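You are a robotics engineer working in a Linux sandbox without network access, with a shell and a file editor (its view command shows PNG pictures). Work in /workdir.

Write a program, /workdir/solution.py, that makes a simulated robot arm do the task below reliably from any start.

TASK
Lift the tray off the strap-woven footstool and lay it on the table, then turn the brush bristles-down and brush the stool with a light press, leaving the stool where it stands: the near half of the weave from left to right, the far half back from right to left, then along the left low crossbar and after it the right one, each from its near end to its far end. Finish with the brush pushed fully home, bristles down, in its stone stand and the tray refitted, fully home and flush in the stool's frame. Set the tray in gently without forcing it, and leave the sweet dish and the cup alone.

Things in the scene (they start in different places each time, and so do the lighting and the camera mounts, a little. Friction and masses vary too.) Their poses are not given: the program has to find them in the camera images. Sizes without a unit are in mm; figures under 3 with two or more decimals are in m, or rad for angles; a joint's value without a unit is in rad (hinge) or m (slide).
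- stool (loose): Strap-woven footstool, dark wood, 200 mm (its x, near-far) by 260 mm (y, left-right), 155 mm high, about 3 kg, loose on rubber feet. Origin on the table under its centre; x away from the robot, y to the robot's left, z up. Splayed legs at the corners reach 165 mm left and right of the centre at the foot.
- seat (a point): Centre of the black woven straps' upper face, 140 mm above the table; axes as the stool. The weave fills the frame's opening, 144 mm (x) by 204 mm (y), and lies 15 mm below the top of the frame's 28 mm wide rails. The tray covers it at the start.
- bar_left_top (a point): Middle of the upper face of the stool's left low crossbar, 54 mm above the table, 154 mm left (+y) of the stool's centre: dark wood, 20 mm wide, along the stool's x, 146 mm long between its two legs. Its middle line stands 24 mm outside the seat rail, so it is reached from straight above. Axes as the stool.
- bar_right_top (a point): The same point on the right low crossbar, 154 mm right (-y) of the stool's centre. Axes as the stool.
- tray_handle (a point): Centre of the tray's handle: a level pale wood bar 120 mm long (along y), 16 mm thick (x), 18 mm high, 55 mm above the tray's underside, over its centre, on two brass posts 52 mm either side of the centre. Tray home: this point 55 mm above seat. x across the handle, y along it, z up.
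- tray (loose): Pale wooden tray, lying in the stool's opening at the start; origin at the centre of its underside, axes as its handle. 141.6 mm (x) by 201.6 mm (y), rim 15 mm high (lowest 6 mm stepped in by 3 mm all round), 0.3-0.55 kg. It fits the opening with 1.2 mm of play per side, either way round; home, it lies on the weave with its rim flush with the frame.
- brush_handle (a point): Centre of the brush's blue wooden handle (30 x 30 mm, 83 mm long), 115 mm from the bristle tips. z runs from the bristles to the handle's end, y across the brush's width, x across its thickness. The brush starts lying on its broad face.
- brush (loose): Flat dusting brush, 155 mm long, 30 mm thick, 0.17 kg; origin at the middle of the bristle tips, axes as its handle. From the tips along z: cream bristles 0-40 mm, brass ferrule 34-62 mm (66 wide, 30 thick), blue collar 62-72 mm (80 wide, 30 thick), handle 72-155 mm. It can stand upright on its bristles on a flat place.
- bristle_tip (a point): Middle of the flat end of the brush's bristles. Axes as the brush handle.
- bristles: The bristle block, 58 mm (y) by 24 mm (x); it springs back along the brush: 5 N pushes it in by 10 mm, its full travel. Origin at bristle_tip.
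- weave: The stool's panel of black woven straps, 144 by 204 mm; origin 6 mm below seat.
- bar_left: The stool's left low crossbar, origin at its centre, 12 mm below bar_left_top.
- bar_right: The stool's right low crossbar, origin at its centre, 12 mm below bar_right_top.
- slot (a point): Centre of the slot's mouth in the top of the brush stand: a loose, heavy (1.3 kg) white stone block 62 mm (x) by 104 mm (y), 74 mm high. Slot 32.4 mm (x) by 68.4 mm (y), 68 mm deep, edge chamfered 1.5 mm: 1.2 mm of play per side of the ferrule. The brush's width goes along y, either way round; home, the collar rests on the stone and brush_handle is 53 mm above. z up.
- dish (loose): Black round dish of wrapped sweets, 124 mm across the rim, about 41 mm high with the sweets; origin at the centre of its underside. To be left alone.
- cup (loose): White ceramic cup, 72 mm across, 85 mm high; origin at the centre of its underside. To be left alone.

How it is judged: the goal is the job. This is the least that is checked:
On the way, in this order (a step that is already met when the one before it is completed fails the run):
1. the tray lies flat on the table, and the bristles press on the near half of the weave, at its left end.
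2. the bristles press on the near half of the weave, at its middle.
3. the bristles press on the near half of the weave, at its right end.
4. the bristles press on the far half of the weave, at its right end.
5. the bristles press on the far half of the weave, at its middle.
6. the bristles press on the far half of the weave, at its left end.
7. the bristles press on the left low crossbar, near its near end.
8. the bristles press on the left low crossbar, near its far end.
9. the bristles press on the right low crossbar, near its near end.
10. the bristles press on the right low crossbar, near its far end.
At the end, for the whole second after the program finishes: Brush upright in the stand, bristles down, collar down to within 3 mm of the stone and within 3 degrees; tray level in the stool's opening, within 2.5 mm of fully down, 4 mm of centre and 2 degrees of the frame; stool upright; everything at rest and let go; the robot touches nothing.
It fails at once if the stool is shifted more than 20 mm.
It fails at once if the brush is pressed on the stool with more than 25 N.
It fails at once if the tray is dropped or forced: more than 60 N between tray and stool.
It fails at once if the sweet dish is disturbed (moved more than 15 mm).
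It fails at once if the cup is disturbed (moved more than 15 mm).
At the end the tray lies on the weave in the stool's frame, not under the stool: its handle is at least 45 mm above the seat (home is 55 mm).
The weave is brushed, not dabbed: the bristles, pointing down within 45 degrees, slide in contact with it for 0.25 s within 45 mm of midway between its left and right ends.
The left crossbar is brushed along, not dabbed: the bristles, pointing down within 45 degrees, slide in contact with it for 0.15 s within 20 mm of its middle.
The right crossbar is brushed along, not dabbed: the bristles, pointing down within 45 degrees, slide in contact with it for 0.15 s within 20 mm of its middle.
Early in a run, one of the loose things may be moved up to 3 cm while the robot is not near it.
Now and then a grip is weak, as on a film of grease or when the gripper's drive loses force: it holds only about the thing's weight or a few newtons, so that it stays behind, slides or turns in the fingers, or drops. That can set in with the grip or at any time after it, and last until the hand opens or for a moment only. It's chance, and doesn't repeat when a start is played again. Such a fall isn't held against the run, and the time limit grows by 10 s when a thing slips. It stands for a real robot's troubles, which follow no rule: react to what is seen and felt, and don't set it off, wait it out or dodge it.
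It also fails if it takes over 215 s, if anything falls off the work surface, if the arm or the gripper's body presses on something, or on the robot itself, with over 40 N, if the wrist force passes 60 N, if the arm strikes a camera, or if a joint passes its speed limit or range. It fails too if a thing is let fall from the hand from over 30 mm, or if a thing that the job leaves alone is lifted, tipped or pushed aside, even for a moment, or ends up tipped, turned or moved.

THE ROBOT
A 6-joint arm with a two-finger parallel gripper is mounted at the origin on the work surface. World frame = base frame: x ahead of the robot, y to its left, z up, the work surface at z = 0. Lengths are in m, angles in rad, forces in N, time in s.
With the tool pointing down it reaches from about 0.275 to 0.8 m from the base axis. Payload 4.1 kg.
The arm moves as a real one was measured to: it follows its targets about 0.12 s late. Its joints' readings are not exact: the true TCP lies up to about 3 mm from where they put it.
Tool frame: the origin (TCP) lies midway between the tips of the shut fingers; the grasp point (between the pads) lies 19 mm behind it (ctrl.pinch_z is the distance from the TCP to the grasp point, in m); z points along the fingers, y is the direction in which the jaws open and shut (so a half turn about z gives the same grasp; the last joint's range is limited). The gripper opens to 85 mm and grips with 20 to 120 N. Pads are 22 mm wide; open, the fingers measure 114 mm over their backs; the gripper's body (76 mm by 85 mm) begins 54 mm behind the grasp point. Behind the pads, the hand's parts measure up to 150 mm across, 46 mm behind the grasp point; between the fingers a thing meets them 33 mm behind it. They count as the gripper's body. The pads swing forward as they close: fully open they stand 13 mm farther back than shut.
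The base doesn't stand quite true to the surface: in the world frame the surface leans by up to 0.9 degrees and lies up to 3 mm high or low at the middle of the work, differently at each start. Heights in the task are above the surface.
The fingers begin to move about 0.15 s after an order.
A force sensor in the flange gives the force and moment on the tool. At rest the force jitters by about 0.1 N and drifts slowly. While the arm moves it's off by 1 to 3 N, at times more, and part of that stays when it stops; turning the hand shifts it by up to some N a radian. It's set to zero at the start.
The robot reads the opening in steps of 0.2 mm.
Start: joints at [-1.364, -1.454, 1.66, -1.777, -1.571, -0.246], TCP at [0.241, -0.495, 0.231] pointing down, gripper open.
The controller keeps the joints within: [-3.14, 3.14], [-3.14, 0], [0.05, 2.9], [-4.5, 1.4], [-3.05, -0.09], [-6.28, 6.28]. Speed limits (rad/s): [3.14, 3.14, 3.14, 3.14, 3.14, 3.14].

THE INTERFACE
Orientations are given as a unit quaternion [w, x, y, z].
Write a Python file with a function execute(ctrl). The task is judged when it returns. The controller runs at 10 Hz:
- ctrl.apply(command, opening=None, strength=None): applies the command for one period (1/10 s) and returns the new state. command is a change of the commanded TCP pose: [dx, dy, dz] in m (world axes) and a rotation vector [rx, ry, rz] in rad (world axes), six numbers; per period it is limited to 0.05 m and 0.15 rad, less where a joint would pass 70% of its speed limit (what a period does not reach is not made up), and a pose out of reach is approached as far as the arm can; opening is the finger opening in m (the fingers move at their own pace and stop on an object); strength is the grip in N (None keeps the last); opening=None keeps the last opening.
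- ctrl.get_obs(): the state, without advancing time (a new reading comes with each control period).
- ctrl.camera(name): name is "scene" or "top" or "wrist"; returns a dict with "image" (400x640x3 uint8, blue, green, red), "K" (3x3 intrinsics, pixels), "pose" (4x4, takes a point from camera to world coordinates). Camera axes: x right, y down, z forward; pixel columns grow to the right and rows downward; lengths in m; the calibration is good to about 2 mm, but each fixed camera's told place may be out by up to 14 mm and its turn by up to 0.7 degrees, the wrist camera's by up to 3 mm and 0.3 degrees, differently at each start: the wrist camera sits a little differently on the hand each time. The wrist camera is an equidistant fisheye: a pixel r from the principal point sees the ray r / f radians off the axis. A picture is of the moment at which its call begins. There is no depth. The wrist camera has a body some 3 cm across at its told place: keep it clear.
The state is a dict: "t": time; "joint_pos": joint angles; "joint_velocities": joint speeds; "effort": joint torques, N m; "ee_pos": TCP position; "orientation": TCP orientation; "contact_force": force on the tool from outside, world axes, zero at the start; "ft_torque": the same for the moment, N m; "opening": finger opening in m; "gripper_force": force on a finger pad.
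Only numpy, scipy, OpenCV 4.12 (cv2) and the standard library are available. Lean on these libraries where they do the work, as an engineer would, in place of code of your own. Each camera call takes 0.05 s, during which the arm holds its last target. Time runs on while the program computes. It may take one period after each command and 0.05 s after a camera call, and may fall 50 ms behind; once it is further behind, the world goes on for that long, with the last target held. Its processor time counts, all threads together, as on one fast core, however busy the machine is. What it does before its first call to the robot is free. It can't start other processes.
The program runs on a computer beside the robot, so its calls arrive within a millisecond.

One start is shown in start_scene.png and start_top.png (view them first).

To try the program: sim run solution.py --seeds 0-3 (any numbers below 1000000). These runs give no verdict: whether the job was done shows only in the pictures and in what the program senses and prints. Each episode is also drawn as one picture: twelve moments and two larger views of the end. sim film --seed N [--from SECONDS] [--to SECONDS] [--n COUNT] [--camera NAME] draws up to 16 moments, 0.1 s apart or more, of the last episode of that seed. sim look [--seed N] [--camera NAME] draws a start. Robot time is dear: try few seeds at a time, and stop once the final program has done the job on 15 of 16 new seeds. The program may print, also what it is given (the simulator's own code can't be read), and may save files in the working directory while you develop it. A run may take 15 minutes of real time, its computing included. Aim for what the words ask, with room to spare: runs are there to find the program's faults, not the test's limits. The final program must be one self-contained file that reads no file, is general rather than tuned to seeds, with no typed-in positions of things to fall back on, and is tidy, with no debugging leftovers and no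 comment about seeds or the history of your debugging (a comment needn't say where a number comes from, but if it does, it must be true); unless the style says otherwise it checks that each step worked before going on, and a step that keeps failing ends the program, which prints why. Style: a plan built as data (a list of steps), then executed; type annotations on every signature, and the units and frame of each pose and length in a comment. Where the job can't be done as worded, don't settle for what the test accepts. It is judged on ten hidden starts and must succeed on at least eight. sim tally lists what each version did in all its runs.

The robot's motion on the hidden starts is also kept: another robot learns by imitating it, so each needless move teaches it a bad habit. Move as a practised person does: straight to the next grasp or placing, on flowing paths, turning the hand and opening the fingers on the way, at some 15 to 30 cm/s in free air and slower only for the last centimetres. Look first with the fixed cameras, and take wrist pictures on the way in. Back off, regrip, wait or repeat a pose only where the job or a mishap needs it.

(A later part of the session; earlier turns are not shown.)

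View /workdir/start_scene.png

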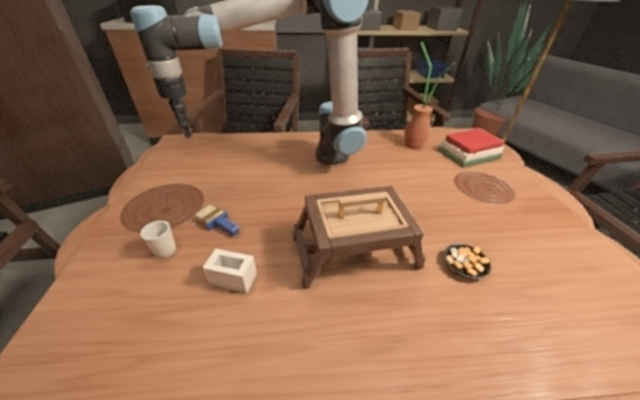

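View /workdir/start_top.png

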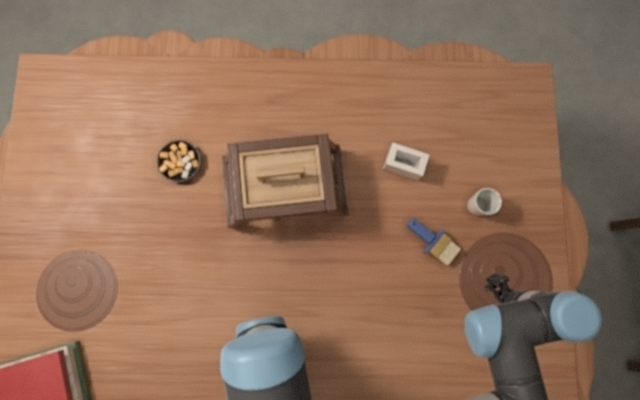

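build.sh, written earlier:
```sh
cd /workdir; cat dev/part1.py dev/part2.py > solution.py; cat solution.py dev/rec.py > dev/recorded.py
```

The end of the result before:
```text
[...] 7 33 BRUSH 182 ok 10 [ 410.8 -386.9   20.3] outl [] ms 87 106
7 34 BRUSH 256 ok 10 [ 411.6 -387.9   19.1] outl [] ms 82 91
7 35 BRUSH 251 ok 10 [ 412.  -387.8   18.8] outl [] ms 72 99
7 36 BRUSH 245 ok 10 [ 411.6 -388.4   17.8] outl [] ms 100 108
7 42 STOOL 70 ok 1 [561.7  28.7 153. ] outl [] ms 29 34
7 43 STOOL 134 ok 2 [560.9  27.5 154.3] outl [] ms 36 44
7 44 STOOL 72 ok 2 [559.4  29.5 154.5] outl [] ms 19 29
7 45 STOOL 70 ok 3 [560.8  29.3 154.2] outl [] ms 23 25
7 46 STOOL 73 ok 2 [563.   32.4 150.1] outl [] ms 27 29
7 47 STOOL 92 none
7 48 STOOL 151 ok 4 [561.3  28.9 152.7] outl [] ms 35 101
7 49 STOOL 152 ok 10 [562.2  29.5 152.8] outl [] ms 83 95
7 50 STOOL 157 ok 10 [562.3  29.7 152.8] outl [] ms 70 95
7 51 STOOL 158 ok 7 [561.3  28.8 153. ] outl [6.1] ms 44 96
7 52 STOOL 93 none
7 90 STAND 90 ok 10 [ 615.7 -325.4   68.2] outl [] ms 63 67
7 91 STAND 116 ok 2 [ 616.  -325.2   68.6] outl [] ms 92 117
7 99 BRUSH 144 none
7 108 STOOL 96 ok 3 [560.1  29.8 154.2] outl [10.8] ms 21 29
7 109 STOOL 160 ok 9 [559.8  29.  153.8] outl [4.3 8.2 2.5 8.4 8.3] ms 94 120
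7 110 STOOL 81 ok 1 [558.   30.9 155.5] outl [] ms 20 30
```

```bash
cd /workdir && python3 - <<'E'
p='dev/part2.py';s=open(p).read()
a=s.index("    def sight(self, thing");b=s.index("    def measure_grip")
s=s[:a]+'''    def sight(self, thing: Thing, view: View) -> bool:
        """Update a resting thing from a wrist picture; False if the picture does not settle it."""
        view, shape, guess = self.screened(view, thing), thing.shape, thing.steady_pose
        if thing.askew:
            fit = fit_edges(shape, guess, view, np.repeat([0.004, 0.04], 3))
        else:
            to_own_axes = np.abs(shape.rest[:3, :3].T)
            doubt = np.r_[to_own_axes @ [0.01, 0.01, 0.004], to_own_axes @ [0.006, 0.006, 0.1]]
            fit = fit_edges(shape, guess, view, doubt, (6, 4, 4, 3, 2))
            tracked = fit.good and self.arm.time - thing.sighted < 1.0 and misfit(shape, fit.pose, guess) < 0.005
            if not tracked:  # edges alone can be mistaken for their neighbours: ask the colours too
                if view.shows(carry(guess, shape.edges.points[::5])).mean() < 0.3:
                    return False
                found, score = self.search_near(shape, view, guess, 0.045)
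                away = unit((found[:3, 3] - view.eye) * [1, 1, 0])
                for offset in (0, 0.008, -0.008) if score > 0.3 else ():
                    moved = fit_edges(shape, shift(*offset * away) @ found, view, doubt)
                    fit = moved if moved.clarity > fit.clarity + 0.03 else fit
                    if fit.good and misfit(shape, fit.pose, moved.pose) < 0.003:
                        break
        if fit.good:
            thing.pose, thing.sighted = fit.pose, self.arm.time
            if shape is SEATED_TRAY:
                self.stool.pose = thing.steady_pose @ shift(z=-SEAT)
        return fit.good

'''+s[b:]
open(p,'w').write(s)
E
sh dev/build.sh; sed -i 's/rng.uniform(-.014,.014,2)/rng.uniform(-.022,.022,2)/' dev/t21.py
python3 dev/t21.py solution STOOL,STAND,SEATED_TRAY 2 3 4 5 6 7
```

```text
2 2 SEATED_TRAY 39 ok 2 [544.3  31.6 156.6] outl [] ms 36 98
2 7 SEATED_TRAY 51 ok 7 [549.3  44.  152.5] outl [3.8 4.3] ms 40 66
2 8 SEATED_TRAY 72 ok 10 [549.   44.9 152. ] outl [] ms 45 49
2 9 SEATED_TRAY 76 ok 10 [548.5  45.  151.8] outl [] ms 39 46
2 49 STOOL 35 none
2 50 STOOL 137 ok 5 [528.1  41.5 148.4] outl [ 3.2 20.7] ms 110 148
2 51 STOOL 177 ok 9 [550.5  45.2 149.4] outl [] ms 87 110
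2 52 STOOL 91 ok 8 [549.6  44.2 149.5] outl [5.2] ms 75 88
2 88 STAND 74 ok 7 [608.5 320.4  73.6] outl [] ms 58 76
2 90 STAND 131 ok 2 [605.3 328.   72. ] outl [] ms 80 116
2 91 STAND 189 none
2 92 STAND 115 ok 10 [604.9 330.3  70.1] outl [] ms 68 80
2 112 STOOL 99 ok 2 [551.9  50.4 152.3] outl [13.3 13.3] ms 35 39
2 113 STOOL 140 ok 8 [550.7  44.8 148.6] outl [22.4 20.4] ms 76 93
2 114 STOOL 82 none
3 2 SEATED_TRAY 58 ok 10 [532.3 -30.7 155. ] outl [9.4 6.1 2.5 5.8] ms 52 96
3 7 SEATED_TRAY 65 ok 10 [534.3 -21.9 153.2] outl [] ms 39 41
3 8 SEATED_TRAY 79 ok 10 [533.5 -21.8 153. ] outl [] ms 43 45
3 9 SEATED_TRAY 74 ok 10 [533.4 -21.7 152.8] outl [6.7 6.7 6.7] ms 43 67
3 39 STOOL 39 none
3 40 STOOL 173 ok 9 [533.5 -20.1 152.6] outl [] ms 81 126
3 76 STAND 80 ok 9 [ 645.9 -294.4   70.9] outl [] ms 57 76
3 77 STAND 143 ok 10 [ 646.8 -293.1   70.5] outl [] ms 51 83
3 78 STAND 126 none
3 87 STAND 130 none
3 88 STAND 122 none
3 122 STOOL 57 none
3 123 STOOL 67 none
3 124 STOOL 80 ok 1 [532.9 -22.5 153.3] outl [] ms 23 74
3 125 STOOL 48 none
4 2 SEATED_TRAY 52 ok 8 [570.   -0.2 155.7] outl [ 6.6  9.4  5.3 10.4] ms 69 97
4 3 SEATED_TRAY 51 ok 9 [570.4  -0.4 154.7] outl [ 4.6 23.8  5.1  3.1 28.   3.2  4.1] ms 56 101
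4 7 SEATED_TRAY 47 ok 5 [569.8   1.4 155. ] outl [] ms 32 62
4 8 SEATED_TRAY 74 ok 10 [569.7   1.9 154.9] outl [] ms 62 69
4 9 SEATED_TRAY 72 ok 10 [569.3   1.9 154.8] outl [] ms 58 63
4 32 STOOL 162 ok 7 [569.7   2.5 154.1] outl [8.5] ms 70 120
4 68 STAND 120 ok 10 [610.3 334.   71. ] outl [3.5] ms 48 131
4 69 STAND 157 ok 10 [609.7 331.8  71.6] outl [] ms 87 97
4 70 STAND 198 ok 10 [609.5 331.7  71.6] outl [] ms 93 98
4 71 STAND 191 ok 10 [609.1 331.1  72. ] outl [] ms 51 79
4 72 STAND 123 ok 10 [607.8 330.4  73. ] outl [] ms 39 60
4 90 STOOL 106 ok 6 [565.8   2.  154.9] outl [4.8 5.1 5.7 5.8] ms 77 98
4 91 STOOL 153 ok 8 [568.3   2.1 155. ] outl [24.  23.4] ms 91 107
4 92 STOOL 70 ok 2 [566.    3.2 157.3] outl [] ms 23 60
5 2 SEATED_TRAY 45 ok 7 [524.9 -31.1 154.3] outl [ 5.7 11.9  4.1] ms 45 62
5 6 SEATED_TRAY 36 none
5 7 SEATED_TRAY 66 ok 10 [524.1 -27.1 151.8] outl [] ms 67 69
5 8 SEATED_TRAY 78 ok 10 [523.9 -26.6 151.4] outl [] ms 72 79
5 9 SEATED_TRAY 74 ok 10 [523.8 -26.6 151.3] outl [] ms 58 65
5 33 STOOL 114 ok 10 [523.8 -26.8 152. ] outl [] ms 77 94
5 70 STAND 36 none
5 71 STAND 81 none
5 72 STAND 148 ok 4 [607.4 320.5  73.8] outl [] ms 124 131
5 73 STAND 167 none
5 74 STAND 122 ok 10 [606.2 319.8  74.3] outl [] ms 75 84
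5 75 STAND 115 none
5 93 STOOL 101 ok 6 [518.  -28.6 153.5] outl [ 2.7 25.4] ms 92 138
5 94 STOOL 162 ok 9 [520.9 -27.7 154.4] outl [3.2] ms 96 118
5 95 STOOL 73 ok 5 [522.1 -26.3 153.5] outl [] ms 40 76
6 2 SEATED_TRAY 53 ok 9 [552.9 -15.9 154.3] outl [11.2  3.3 13.4  9.6] ms 74 93
6 7 SEATED_TRAY 60 ok 10 [549.8 -16.6 154.9] outl [] ms 60 68
6 8 SEATED_TRAY 80 ok 10 [549.4 -16.2 154.9] outl [] ms 64 74
6 9 SEATED_TRAY 74 ok 10 [549.2 -16.1 154.9] outl [] ms 68 74
6 31 STOOL 116 ok 10 [550.  -16.6 154. ] outl [] ms 78 112
6 69 STAND 108 ok 10 [ 602.4 -334.2   73. ] outl [] ms 58 64
6 70 STAND 118 ok 10 [ 602.2 -334.1   73. ] outl [] ms 53 65
6 87 STOOL 96 ok 6 [554.6 -16.8 152.9] outl [8.4 9.9 7.4 2.9] ms 85 124
6 88 STOOL 137 ok 10 [550.3 -17.1 154.4] outl [5.6 6.7 2.6] ms 68 99
6 89 STOOL 84 ok 1 [549.4 -15.8 153.9] outl [] ms 18 53
7 2 SEATED_TRAY 53 ok 10 [564.2   6.5 150.3] outl [17.4  6.9 13.7 30.7  7.9  5.2  7.5  4.6  5.8  8.7] ms 80 95
7 3 SEATED_TRAY 40 ok 4 [563.1  12.2 152. ] outl [13.1 13.5 13.1 14. ] ms 31 49
7 7 SEATED_TRAY 38 none
7 8 SEATED_TRAY 71 ok 10 [561.7  28.6 153.6] outl [] ms 63 66
7 9 SEATED_TRAY 78 ok 10 [561.4  29.  153.7] outl [] ms 61 72
7 10 SEATED_TRAY 72 ok 10 [561.1  29.  153.5] outl [] ms 47 81
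7 42 STOOL 70 none
7 43 STOOL 134 ok 10 [561.1  29.  153.9] outl [] ms 93 108
7 44 STOOL 72 ok 10 [560.7  29.2 154.3] outl [] ms 70 83
7 45 STOOL 70 ok 10 [560.7  29.2 154.3] outl [] ms 54 69
7 46 STOOL 73 none
7 47 STOOL 92 none
7 48 STOOL 151 ok 10 [561.   28.8 152.9] outl [] ms 92 125
7 49 STOOL 152 ok 10 [562.2  29.4 152.7] outl [] ms 88 90
7 50 STOOL 157 ok 10 [562.4  29.8 152.7] outl [] ms 76 85
7 51 STOOL 158 ok 10 [561.3  28.8 152.9] outl [] ms 84 103
7 52 STOOL 93 none
7 90 STAND 90 ok 10 [ 615.7 -325.4   68.2] outl [] ms 45 83
7 91 STAND 116 none
7 108 STOOL 96 ok 2 [558.   29.2 154. ] outl [] ms 117 136
7 109 STOOL 160 ok 7 [559.9  29.  153.3] outl [23.2  8.8  8.2] ms 128 140
7 110 STOOL 81 ok 4 [561.   28.  152.3] outl [5.8] ms 53 117
```

```bash
cd /workdir && cat > dev/t22.py <<'E'
from tools import *
import sys;sys.argv=[0,'solution']+sys.argv[1:]
from t21 import *
ims=[]
for a in sys.argv[3:]:
    n,k=map(int,a.split(':'));name=sys.argv[2];r=load(n);sc,v=scene(r,k);th=getattr(sc,name)
    th.pose=r['pics'][k+3]['poses'][name];v=sc.screened(v,th);g=th.steady_pose
    f0=S.fit_edges(th.shape,g,v,np.array([.01,.01,.004,.006,.006,.1]),(6,4,4,3,2))
    p,s=sc.search_near(th.shape,v,S.shift(.015,-.01)@g,.045)
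    f=S.fit_edges(th.shape,p,v,np.array([.01,.01,.004,.006,.006,.1]))
    print(a,'elev %.2f'%S.unit(v.eye-g[:3,3]-th.shape.height*S.UP)[2],fmt(g),'| plain',fmt(f0.pose),f0.seen,'%.2f %.2f'%(f0.agreed,f0.clarity),'| templ',fmt(p),'%.2f'%s,fmt(f.pose),'%.2f %.2f'%(f.agreed,f.clarity))
    c=v.project(S.carry(g,th.shape.bounds.mean(1)))[0].astype(int);h=70 if name=='stand' else 120;c=np.clip(c,h,[640-h,400-h])
    ims.append(draw(S,v,[(th.shape,f0.pose)],4 if h==70 else 2,(c[0]-h,c[1]-h,c[0]+h,c[1]+h)))
cv2.imwrite('pics/z.png',grid(ims,3))
E
python3 dev/t22.py stool 2:50 2:113 4:91 5:93 6:87 7:109 4:32 5:33 2:51 | cut -c1-260; cp pics/z.png pics/z2.png; python3 dev/t22.py stand 3:78 3:88 5:73 2:91 7:91 5:72
```

View /workdir/pics/z.png

View /workdir/pics/z2.png

```text
2:50 elev 0.39 [548.   44.1  -5.5] [12.93  0.    0.  ] | plain [548.8  44.9  -5.5] [12.66 -0.01  0.1 ] 139 0.81 0.71 | templ [533.   34.1  -5.5] [1.47 0.   0.  ] 0.47 [528.4  37.3  -4.2] [ 4.63  0.   -0.03] 0.45 0.36
2:113 elev 0.60 [551.1  44.1  -4.8] [12.78  0.    0.  ] | plain [551.8  45.4  -4.7] [12.39 -0.01 -0.05] 140 0.74 0.70 | templ [548.1  34.1  -4.8] [12.78  0.    0.  ] 0.56 [553.5  37.4  -7.5] [12.69  0.11  0.  ] 0.40 0.40
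4:91 elev 0.62 [567.9   3.    0.5] [-12.24   0.     0.  ] | plain [568.5   1.7  -0.3] [-12.23   0.06  -0.19] 145 0.69 0.69 | templ [552.9  -1.    0.5] [-4.6  0.   0. ] 0.52 [561.8  -1.4   1.5] [-8.07  0.01  0.01] 0.48 0.44
5:93 elev 0.37 [522.2 -26.4  -1.6] [2.16 0.   0.  ] | plain [519.2 -27.9  -1.8] [ 2.    0.01 -0.05] 100 0.66 0.60 | templ [513.2 -36.4  -1.6] [2.16 0.   0.  ] 0.44 [516.5 -36.4  -0.9] [ 2.39 -0.04  0.05] 0.40 0.38
6:87 elev 0.38 [550.8 -16.3  -2.1] [-3.59  0.    0.  ] | plain [548.4 -16.7  -1.3] [-3.98  0.09 -0.2 ] 97 0.73 0.70 | templ [553.8 -20.3  -2.1] [0.23 0.   0.  ] 0.51 [561.3 -17.2  -4.5] [-3.31  0.06  0.12] 0.77 0.64
3:78 elev 0.81 [ 646.8 -292.    -3. ] [5.41 0.   0.  ] | plain [ 647.4 -291.9   -3.9] [ 5.41 -0.01  0.05] 127 0.93 0.95 | templ [ 676.8 -287.    -3. ] [13.05  0.    0.  ] 0.55 [ 680.6 -288.1   -3.2] [7.57 0.   0.01] 0.11 0.21
3:88 elev 0.83 [ 647.2 -291.6   -2.8] [5.77 0.   0.  ] | plain [ 647.5 -291.6   -3.2] [ 5.73 -0.03  0.04] 123 0.95 0.95 | templ [ 680.2 -289.6   -2.8] [1.95 0.   0.  ] 0.58 [ 681.2 -288.2   -2.9] [ 5.7   0.   -0.01] 0.14 0.22
5:73 elev 0.81 [606.2 319.8   0.3] [20.8  0.   0. ] | plain [606.7 319.8   0.3] [20.69 -0.06  0.07] 170 0.56 0.78 | templ [633.2 333.8   0.3] [24.62  0.    0.  ] 0.55 [638.9 334.    0.1] [25.02 -0.    0.03] 0.04 0.26
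2:91 elev 0.79 [604.1 330.1  -2.4] [-2.34  0.    0.  ] | plain [604.6 329.4  -2.6] [-2.45  0.09  0.03] 191 0.42 0.70 | templ [607.1 332.1  -2.4] [-6.16  0.    0.  ] 0.68 [604.6 329.4  -2.6] [-2.5   0.09  0.03] 0.42 0.70
7:91 elev 0.83 [ 616.  -325.2   -5.3] [15.26  0.    0.  ] | plain [ 616.1 -325.2   -5.5] [15.26 -0.02  0.02] 118 0.90 0.93 | templ [ 646.  -317.2   -5.3] [11.44  0.    0.  ] 0.63 [ 648.7 -316.2   -5.2] [15.17  0.   -0.  ] 0.08 0.22
5:72 elev 0.71 [606.2 319.8   0.3] [20.8  0.   0. ] | plain [607.5 320.7  -0.4] [20.06 -0.07  0.03] 159 0.75 0.80 | templ [636.2 342.8   0.3] [32.26  0.    0.  ] 0.40 [642.  339.9  -0. ] [34.29 -0.   -0.01] 0.17 0.16
Traceback (most recent call last):
  File "/workdir/dev/t22.py", line 7, in <module>
    th.pose=r['pics'][k+3]['poses'][name];v=sc.screened(v,th);g=th.steady_pose
            ~~~~~~~~~^^^^^
IndexError: list index out of range
```

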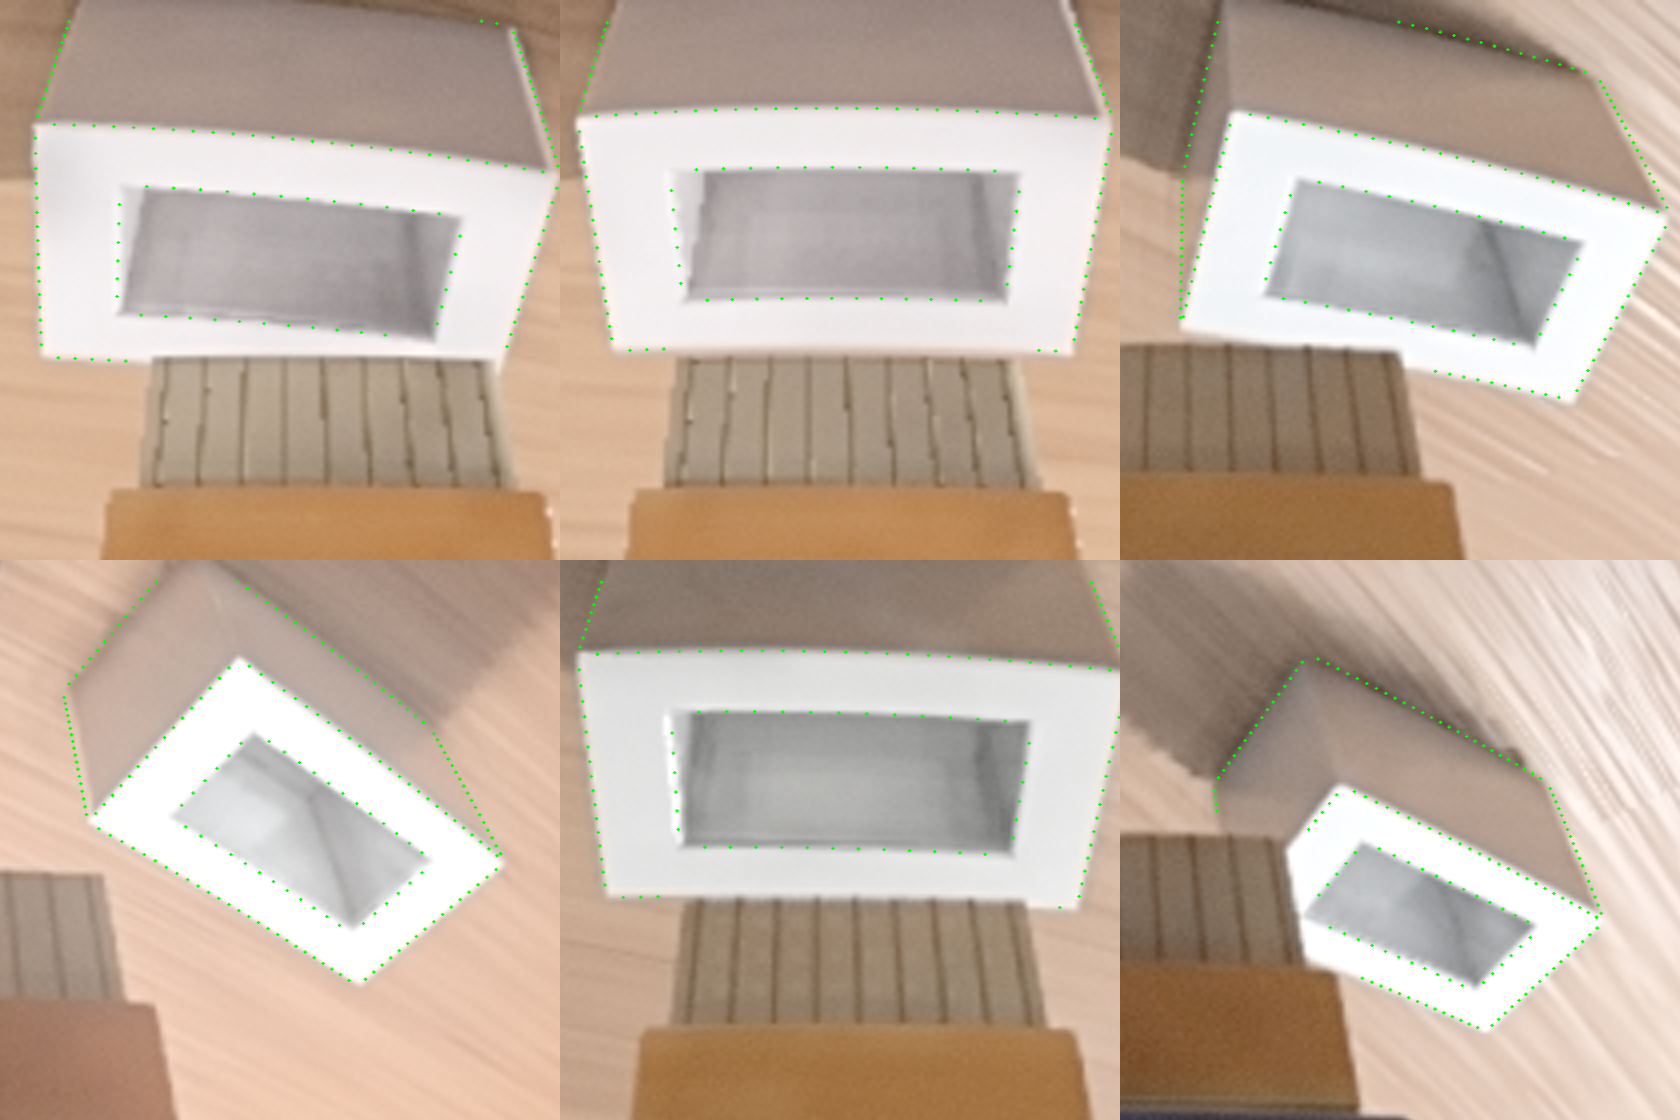

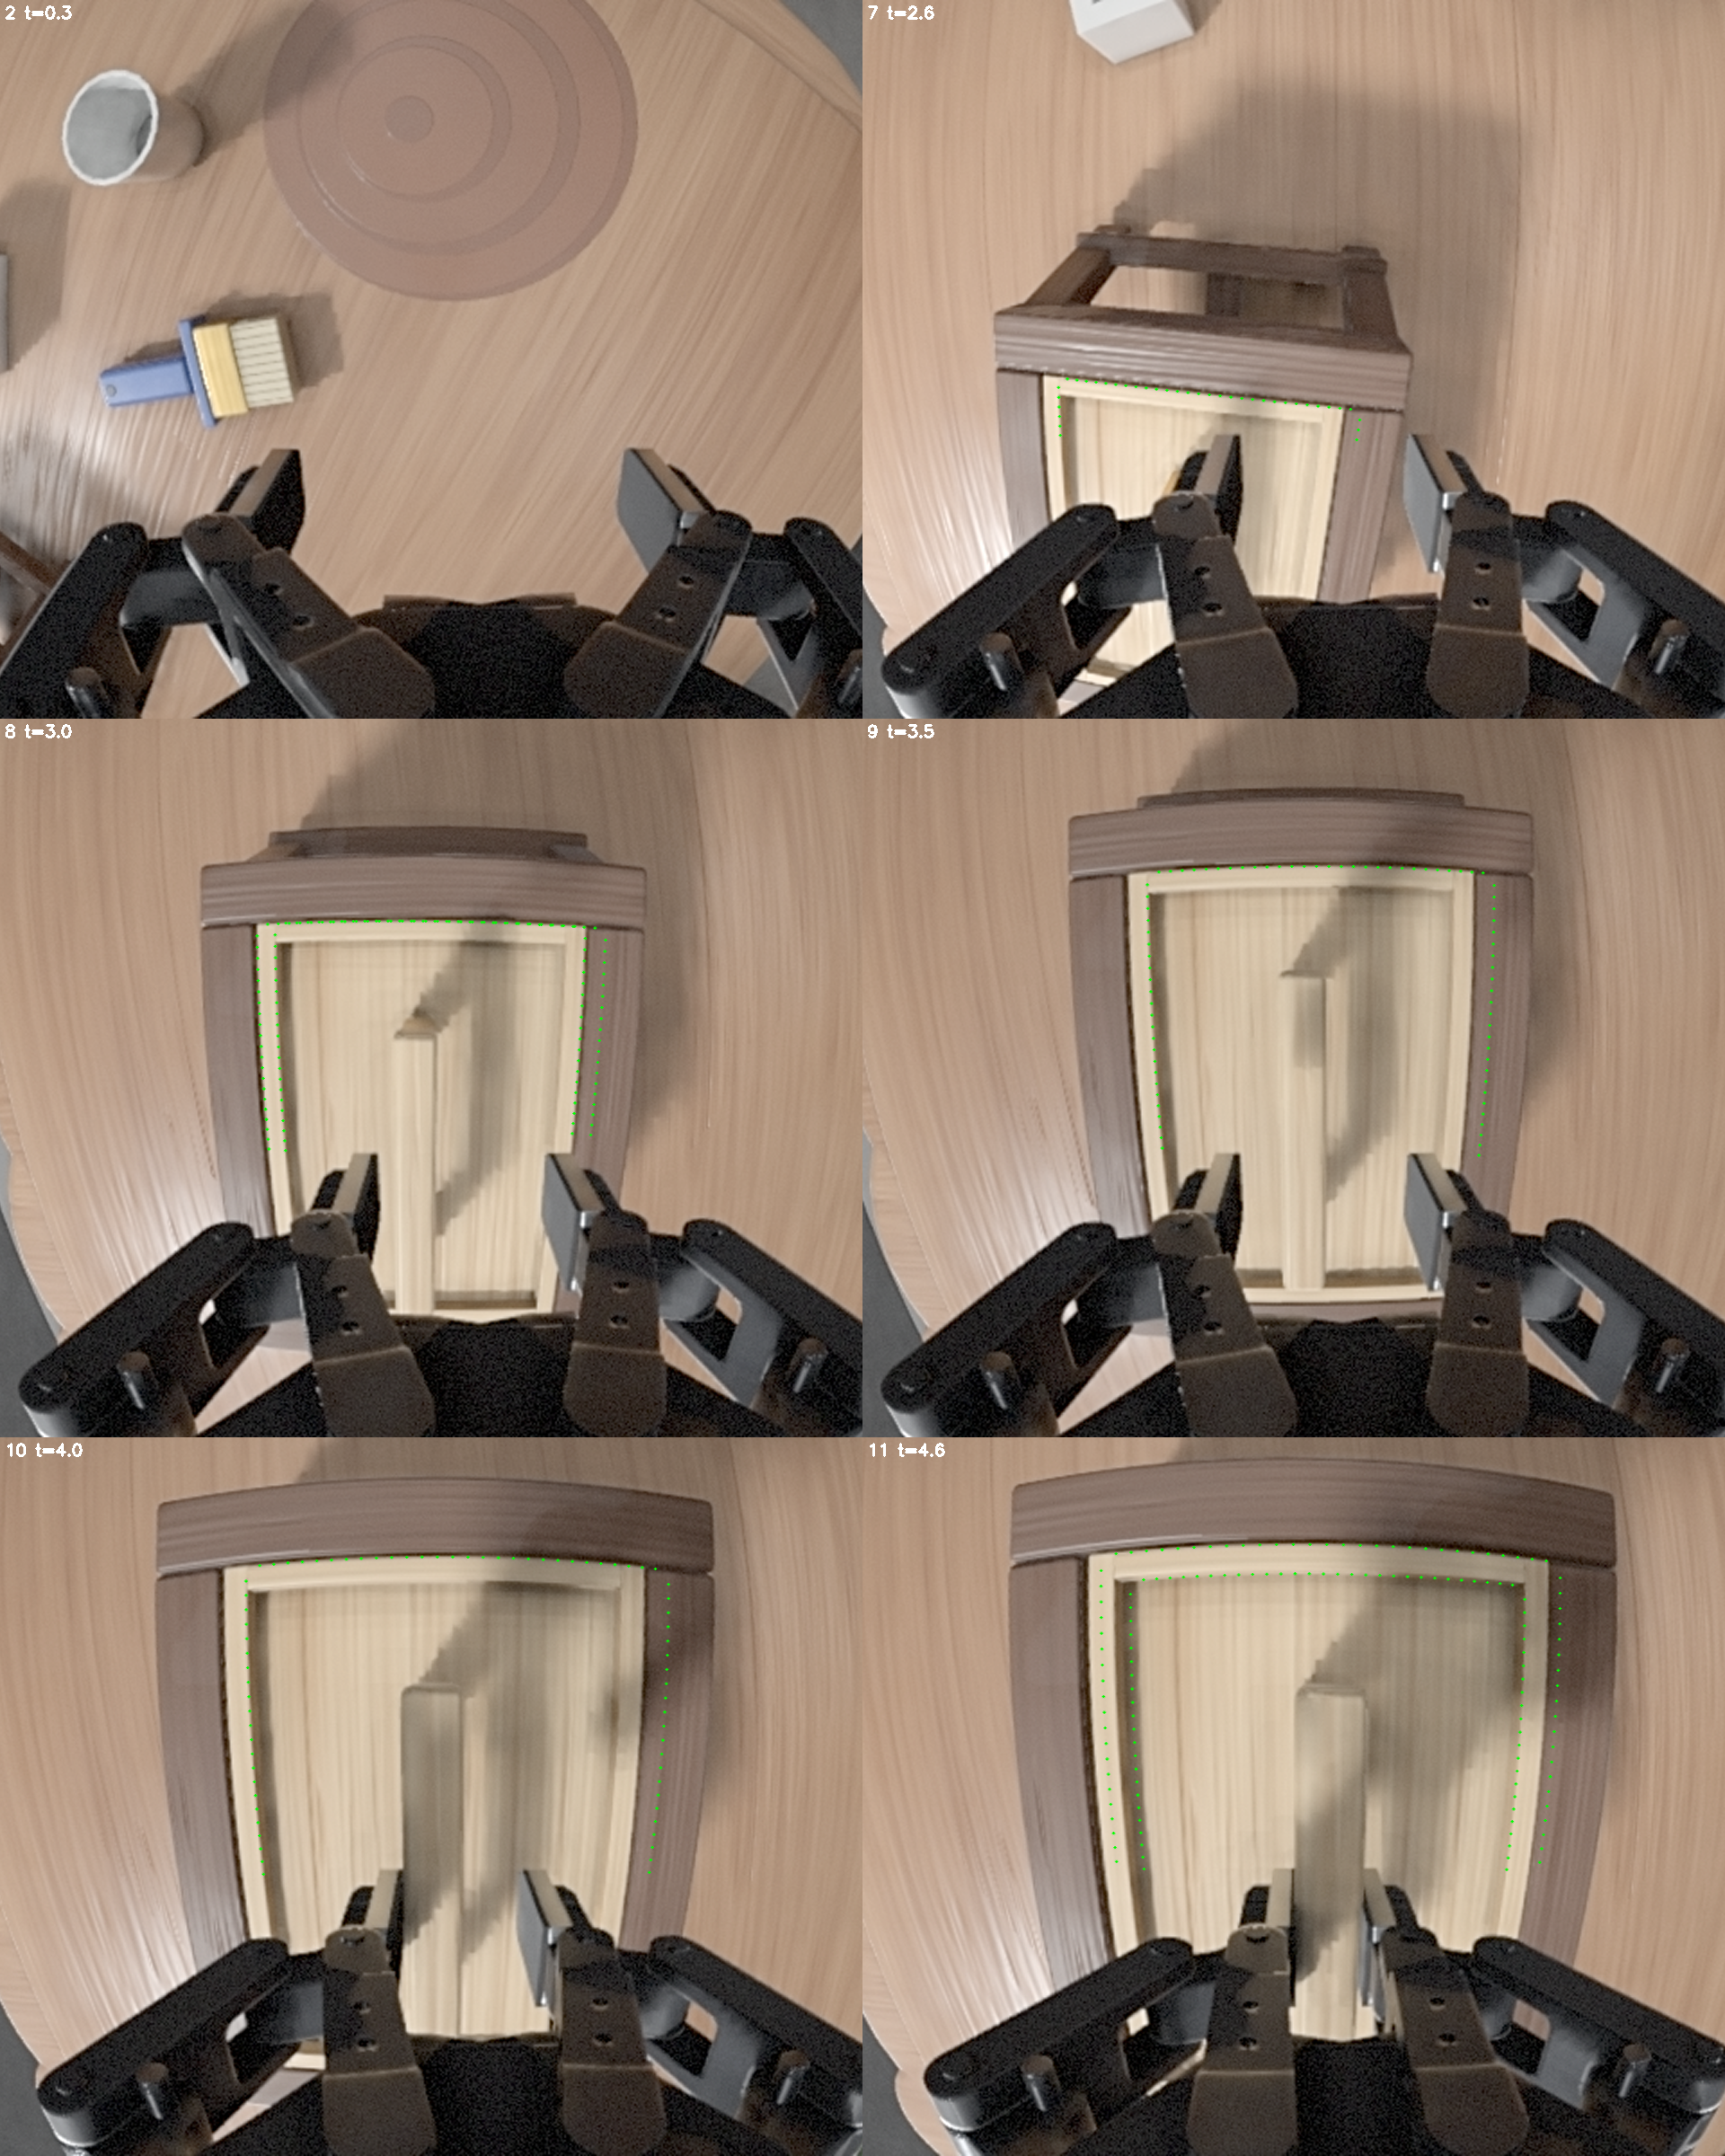

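```bash
cd /workdir && cat > dev/ed.py <<'E'
class F:
    def __init__(s,p): s.p=p; s.s=open(p).read()
    def rep(s,a,b):
        assert s.s.count(a)==1,(s.s.count(a),a); s.s=s.s.replace(a,b)
    def between(s,a,b,new):
        i=s.s.index(a);j=s.s.index(b,i);s.s=s.s[:i]+new+s.s[j:]
    def save(s): open(s.p,'w').write(s.s)
E
PYTHONPATH=dev python3 - <<'E'
from ed import F
f=F('dev/part1.py')
f.rep("paint=[(corners(STONE), WHITE), (corners(MOUTH), HOLLOW)],","\n    paint=[(corners(STONE), SHADED_WHITE), (corners(STONE)[1::2], WHITE), (corners(MOUTH), HOLLOW)],")
f.rep("solid=np.array([STONE]), \n","solid=np.array([STONE]),\n")
f.rep("HOLLOW: Colour","SHADED_WHITE: Colour = (-0.15, 0.03, 0.15)\nHOLLOW: Colour")
f.rep('''-> tuple[Array, Array]:
    """The edge points that the view shows and their directions, in the thing's frame."""''','''-> tuple[Array, Array, Array]:
    """The edge points that the view shows and their directions (thing's frame), and which are marked."""''')
f.rep("""    wanted = (model.outline & on_outline) | (model.marked & (facing > 0.1)).any(1)
""","""    marked = (model.marked & (facing > 0.1)).any(1)
    wanted = (model.outline & on_outline) | marked
""")
f.rep("return points[shown], along[shown]","return points[shown], along[shown], marked[wanted][shown]")
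f.rep("    points, along = visible_edges(shape, guess, view)","    points, along, marked = visible_edges(shape, guess, view)")
f.rep("for group in along.T > 0.5 if group.sum() >= max(8, len(points) / 8)]","for group in marked & (along.T > 0.5) if group.sum() >= max(8, marked.sum() / 8)]")
f.rep("points, along = (part[::3] for","points, along, _ = (part[::3] for")
f.rep("# share of them that lie on an edge","# share of the marked ones that lie on an edge")
f.save()
f=F('dev/part2.py')
f.rep("""np.repeat([0.004, 0.04], 3))
        else:
""","""np.repeat([0.004, 0.04], 3))
        elif unit(view.eye - guess[:3, 3] - shape.height * UP)[2] < 0.5:  # too flat a view to trust
            return False
        else:
""")
f.rep("    def measure_grip(self, view: View, shape: Shape) -> Fit:","    def measure_grip(self, view: View, shape: Shape) -> Fit:")
f.save()
E
sh dev/build.sh; python3 dev/t5.py | tail -20 | cut -c1-220; python3 dev/t21.py solution STOOL,STAND 2 3 4 5 6 7
```

```text
0.30 [-0.6  1.3 -0.8] [-2.6  3.5 -0. ] [561. -29.] [561. -29.] [ 359. -425.] [ 641. -330.] [ 476. -540.] [635. 291.] [ 429.7 -388.6    0.2] [-152.55   -0.03   -0.01]
0.28 [-0.3 -1.6 -0.4] [-13.5  23.4   0. ] [545.  37.] [545.  37.] [ 360. -475.] [606. 319.] [ 489. -548.] [ 609. -332.] [ 418.  -419.7   -1.6] [-136.51   -0.05   -0.01]
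0.28 [-1.3  0.8  0.1] [9.  3.3 0. ] [533. -25.] [533. -25.] [ 340. -444.] [ 638. -321.] [ 500. -525.] [611. 327.] [ 408.7 -401.9   -1.8] [-148.61   -0.04    0.01]
0.26 [ 1.6  0.6 -2. ] [-4.2 -4.2  0. ] [526. -34.] [526. -34.] [ 369. -471.] [612. 316.] [ 543. -560.] [ 615. -326.] [ 427.7 -417.1   -3.7] [-137.53   -0.03    0.01]
0.43 [1.8 0.5 1.9] [-17.3   8.6  -0. ] [575.  -9.] [575.  -9.] [ 379. -445.] [616. 318.] [ 538. -534.] [ 637. -312.] [ 439.1 -392.4    0.4] [-138.95   -0.03    0.01]
0.24 [3.1 1.2 1.1] [-6.3  8.   0. ] [566.  20.] [566.  20.] [ 329. -424.] [ 617. -332.] [ 485. -527.] [614. 325.] [ 394.6 -379.1   -3. ] [-145.61   -0.07   -0.01]
0.24 [ 0.7  1.3 -2.1] [-3.6 -3.9 -0. ] [552. -18.] [552. -18.] [ 367. -470.] [ 606. -332.] [ 477. -563.] [588. 340.] [ 415.8 -406.5    0.5] [-127.33   -0.01   -0.01]
0.27 [ 1.1 -0.5 -0.7] [ 4.7 -2.3  0. ] [549.  40.] [549.  40.] [ 372. -451.] [597. 314.] [ 471. -535.] [ 636. -316.] [ 436.8 -404.8   -2.7] [-144.41   -0.03    0.01]
0.51 [ 0.3 -0.6 -0.7] [-3.  -4.4  0. ] [541.  42.] [541.  42.] [ 331. -451.] [602. 298.] [ 476. -557.] [ 611. -323.] [ 397.4 -405.8   -0.8] [-145.7    -0.05    0.01]
0.41 [ 0.9  1.6 -0.8] [9.3 8.4 0. ] [565. -24.] [565. -24.] [ 328. -453.] [ 614. -320.] [ 527. -518.] [590. 325.] [ 398.  -413.9   -1. ] [-150.62   -0.05    0.  ]
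0.28 [-0.4 -1.4  0.9] [-8.6  6.8  0. ] [573. -33.] [573. -33.] [ 352. -424.] [620. 326.] [ 533. -553.] [ 605. -319.] [ 415.7 -375.9   -0.3] [-143.06   -0.05   -0.01]
0.29 [-1.5  1.3  0.8] [-14.2   1.3   0. ] [524.  -7.] [524.  -7.] [ 382. -444.] [613. 299.] [ 478. -544.] [ 625. -325.] [ 440.6 -389.5   -3.3] [-137.46   -0.07    0.01]
0.33 [ 1.8  0.2 -1.8] [-7.2 17.4 -0. ] [539.  37.] [539.  37.] [ 381. -430.] [ 624. -317.] [ 543. -527.] [603. 292.] [ 438.9 -374.8    1.5] [-136.64    0.01    0.03]
0.43 [ 0.7  1.9 -1.2] [12.7 10.4  0. ] [563.  34.] [563.  34.] [ 381. -424.] [ 622. -337.] [ 523. -517.] [595. 314.] [ 431.1 -362.1   -2.2] [-128.81   -0.06   -0.  ]
0.43 [-0.3  1.1 -0.5] [ 1.  13.1  0. ] [559. -17.] [559. -17.] [ 355. -446.] [610. 329.] [ 535. -541.] [ 610. -316.] [ 424.1 -406.3   -0.2] [-150.35   -0.03    0.01]
0.48 [ 1.4 -2.2 -1.9] [-0.9  4.2  0. ] [555.  28.] [555.  28.] [ 353. -424.] [615. 338.] [ 537. -547.] [ 615. -334.] [ 402.2 -361.4   -3.9] [-128.34   -0.06    0.  ]
2 49 STOOL 35 none
2 50 STOOL 137 none
2 51 STOOL 177 ok 8 [550.5  45.1 149.5] outl [] ms 70 108
2 52 STOOL 91 ok 8 [548.7  45.3 148.7] outl [15.8  3.3  3.5] ms 44 54
2 88 STAND 74 none
2 90 STAND 131 ok 10 [605.3 328.   72. ] outl [] ms 73 83
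2 91 STAND 189 ok 10 [604.7 329.3  71.4] outl [] ms 85 101
2 92 STAND 115 ok 10 [604.9 330.4  70.1] outl [] ms 54 84
2 112 STOOL 99 none
2 113 STOOL 140 ok 7 [550.6  44.6 150.3] outl [20.8  4.1] ms 64 139
2 114 STOOL 82 none
3 39 STOOL 39 none
3 40 STOOL 173 ok 9 [533.5 -20.2 152.6] outl [25.9  8.3 26.  26.  23.5] ms 63 107
3 76 STAND 80 ok 10 [ 645.8 -294.5   71. ] outl [] ms 56 64
3 77 STAND 143 ok 10 [ 646.8 -293.1   70.5] outl [] ms 62 68
3 78 STAND 126 ok 10 [ 647.4 -292.    70.1] outl [] ms 58 71
3 87 STAND 130 ok 9 [ 647.3 -291.8   70.3] outl [] ms 76 136
3 88 STAND 122 ok 10 [ 647.5 -291.6   70.8] outl [] ms 71 77
3 122 STOOL 57 none
3 123 STOOL 67 none
3 124 STOOL 80 none
3 125 STOOL 48 none
4 32 STOOL 162 ok 7 [567.9  -5.9 154. ] outl [8.4 8.6 8.5] ms 86 145
4 68 STAND 120 none
4 69 STAND 157 ok 10 [609.5 331.2  72.1] outl [] ms 51 54
4 70 STAND 198 ok 10 [609.2 331.1  72.2] outl [] ms 65 74
4 71 STAND 191 ok 10 [609.  330.9  72.3] outl [] ms 59 70
4 72 STAND 123 ok 10 [607.8 330.4  72.9] outl [] ms 64 66
4 90 STOOL 106 none
4 91 STOOL 153 ok 7 [568.3   2.1 155.1] outl [18.   6.9] ms 105 130
4 92 STOOL 70 ok 1 [566.1   3.2 157.2] outl [] ms 23 74
5 33 STOOL 114 ok 10 [523.7 -26.8 152. ] outl [] ms 80 87
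5 70 STAND 36 none
5 71 STAND 81 ok 6 [607.5 319.8  74. ] outl [4.7] ms 50 80
5 72 STAND 148 ok 10 [607.5 320.8  73.5] outl [] ms 63 66
5 73 STAND 167 ok 10 [606.6 319.7  74.3] outl [] ms 85 89
5 74 STAND 122 ok 10 [606.2 319.9  74.2] outl [] ms 78 83
5 75 STAND 115 ok 10 [606.  319.7  73.9] outl [] ms 60 74
5 93 STOOL 101 none
5 94 STOOL 162 ok 10 [519.7 -27.8 154.8] outl [] ms 76 91
5 95 STOOL 73 ok 3 [522.3 -26.2 153.4] outl [] ms 24 78
6 31 STOOL 116 ok 10 [550.1 -16.6 153.9] outl [] ms 72 90
6 69 STAND 108 ok 10 [ 602.4 -334.2   73. ] outl [] ms 51 59
6 70 STAND 118 ok 10 [ 602.1 -334.1   73.1] outl [] ms 63 69
6 87 STOOL 96 none
6 88 STOOL 137 ok 10 [550.5 -16.9 154.3] outl [2.5 7.3 3.2 4.2] ms 73 120
6 89 STOOL 84 ok 1 [549.8 -15.9 153.8] outl [] ms 22 60
7 42 STOOL 70 ok 2 [568.3  31.5 154.8] outl [] ms 18 68
7 43 STOOL 134 ok 9 [561.2  29.  153.9] outl [] ms 81 103
7 44 STOOL 72 ok 10 [560.7  29.1 154.2] outl [] ms 57 66
7 45 STOOL 70 ok 10 [560.7  29.2 154.3] outl [] ms 57 62
7 46 STOOL 73 none
7 47 STOOL 92 none
7 48 STOOL 151 ok 10 [561.4  28.9 152.6] outl [] ms 70 94
7 49 STOOL 152 ok 7 [562.3  29.4 152.8] outl [] ms 66 71
7 50 STOOL 157 ok 5 [562.5  28.9 153.2] outl [] ms 33 71
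7 51 STOOL 158 ok 10 [561.3  28.8 153. ] outl [11.2] ms 87 98
7 52 STOOL 93 none
7 90 STAND 90 ok 10 [ 615.7 -325.4   68.2] outl [] ms 70 79
7 91 STAND 116 ok 10 [ 616.  -325.2   68.6] outl [] ms 83 90
7 108 STOOL 96 none
7 109 STOOL 160 ok 6 [562.1  28.3 152.8] outl [9.9 9.6] ms 124 143
7 110 STOOL 81 ok 7 [560.4  28.3 153.1] outl [] ms 65 110
```

```bash
cd /workdir && cat > dev/t23.py <<'E'
from tools import *
import sys;sys.path.insert(0,'.');import solution as S
ims=[]
for n in range(2,8):
    r=load(n);tops=[k for k,c in enumerate(r['pics']) if c['name']=='top']
    c0=r['pics'][0];v0=S.View(c0['image'],c0['K'],c0['pose'],False)
    p0=S.Scene.search_near(S.SEATED_TRAY,v0,S.Scene.search_everywhere(S.SEATED_TRAY,v0))[0]@S.shift(z=-S.SEAT)
    d=np.array([.01,.01,1e-4,1e-4,1e-4,.1])
    f0=S.fit_edges(S.STOOL,p0,v0,d,(4,3,2,2))
    c=r['pics'][tops[1]];v=S.View(c['image'],c['K'],c['pose'],False)
    p,s=S.Scene.search_near(S.STOOL,v,S.shift(.02,-.014)@p0,.04)
    f=S.fit_edges(S.STOOL,p,v,d,(4,3,2,2))
    print(n,fmt(p0),fmt(f0.pose),'%.2f'%f0.agreed,'|',fmt(p),'%.2f'%s,fmt(f.pose),'%.2f'%f.agreed,'| wrist',fmt(c['poses']['stool']))
    ims.append(draw(S,v,[(S.STOOL,f.pose)],1))
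cv2.imwrite('pics/z.png',grid(ims,3))
E
python3 dev/t23.py
```

View /workdir/pics/z.png

```text
2 [532.  60.   0.] [14.28  0.    0.  ] [534.8  59.5  -0. ] [12.5  0.  -0. ] 0.52 | [534.  58.   0.] [14.28  0.    0.  ] 0.60 [539.5  60.   -0. ] [12.92  0.    0.  ] 0.86 | wrist [548.5  45.   -3.1] [12.72  0.    0.  ]
3 [542. -22.   0.] [-11.7   0.    0. ] [543.8 -19.3   0. ] [-11.83   0.     0.  ] 0.92 | [544. -18.   0.] [-11.7   0.    0. ] 0.77 [542.7 -18.5   0. ] [-11.52  -0.     0.  ] 0.94 | wrist [533.4 -21.7  -2.1] [-12.   0.   0.]
4 [558.   0.   0.] [-11.7   0.    0. ] [556.3   5.2   0. ] [-12.7  -0.   -0. ] 0.51 | [554.  -2.   0.] [-11.7   0.    0. ] 0.81 [557.6   4.9  -0. ] [-12.28   0.    -0.  ] 0.76 | wrist [569.3   1.9  -0.2] [-12.07   0.     0.  ]
5 [522. -38.   0.] [3.2 0.  0. ] [524.1 -34.9  -0. ] [ 2.45  0.   -0.  ] 0.91 | [518. -40.   0.] [3.2 0.  0. ] 0.79 [523.1 -33.8   0. ] [ 2.25 -0.   -0.  ] 0.95 | wrist [523.8 -26.6  -3.8] [2.02 0.   0.  ]
6 [548. -22.   0.] [-4.44  0.    0.  ] [545.6 -19.   -0. ] [-3.39  0.    0.  ] 0.62 | [550. -24.   0.] [-0.62  0.    0.  ] 0.75 [545.6 -18.1  -0. ] [-3.2  0.  -0. ] 0.80 | wrist [549.2 -16.1  -0.1] [-3.7  0.   0. ]
7 [560.  28.   0.] [-7.88  0.    0.  ] [560.1  28.7  -0. ] [-7.42  0.   -0.  ] 0.53 | [556.  20.   0.] [-7.88  0.    0.  ] 0.63 [560.2  28.   -0. ] [-7.1  0.  -0. ] 0.76 | wrist [552.7  30.2  -0.2] [-6.45  0.    0.  ]
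```

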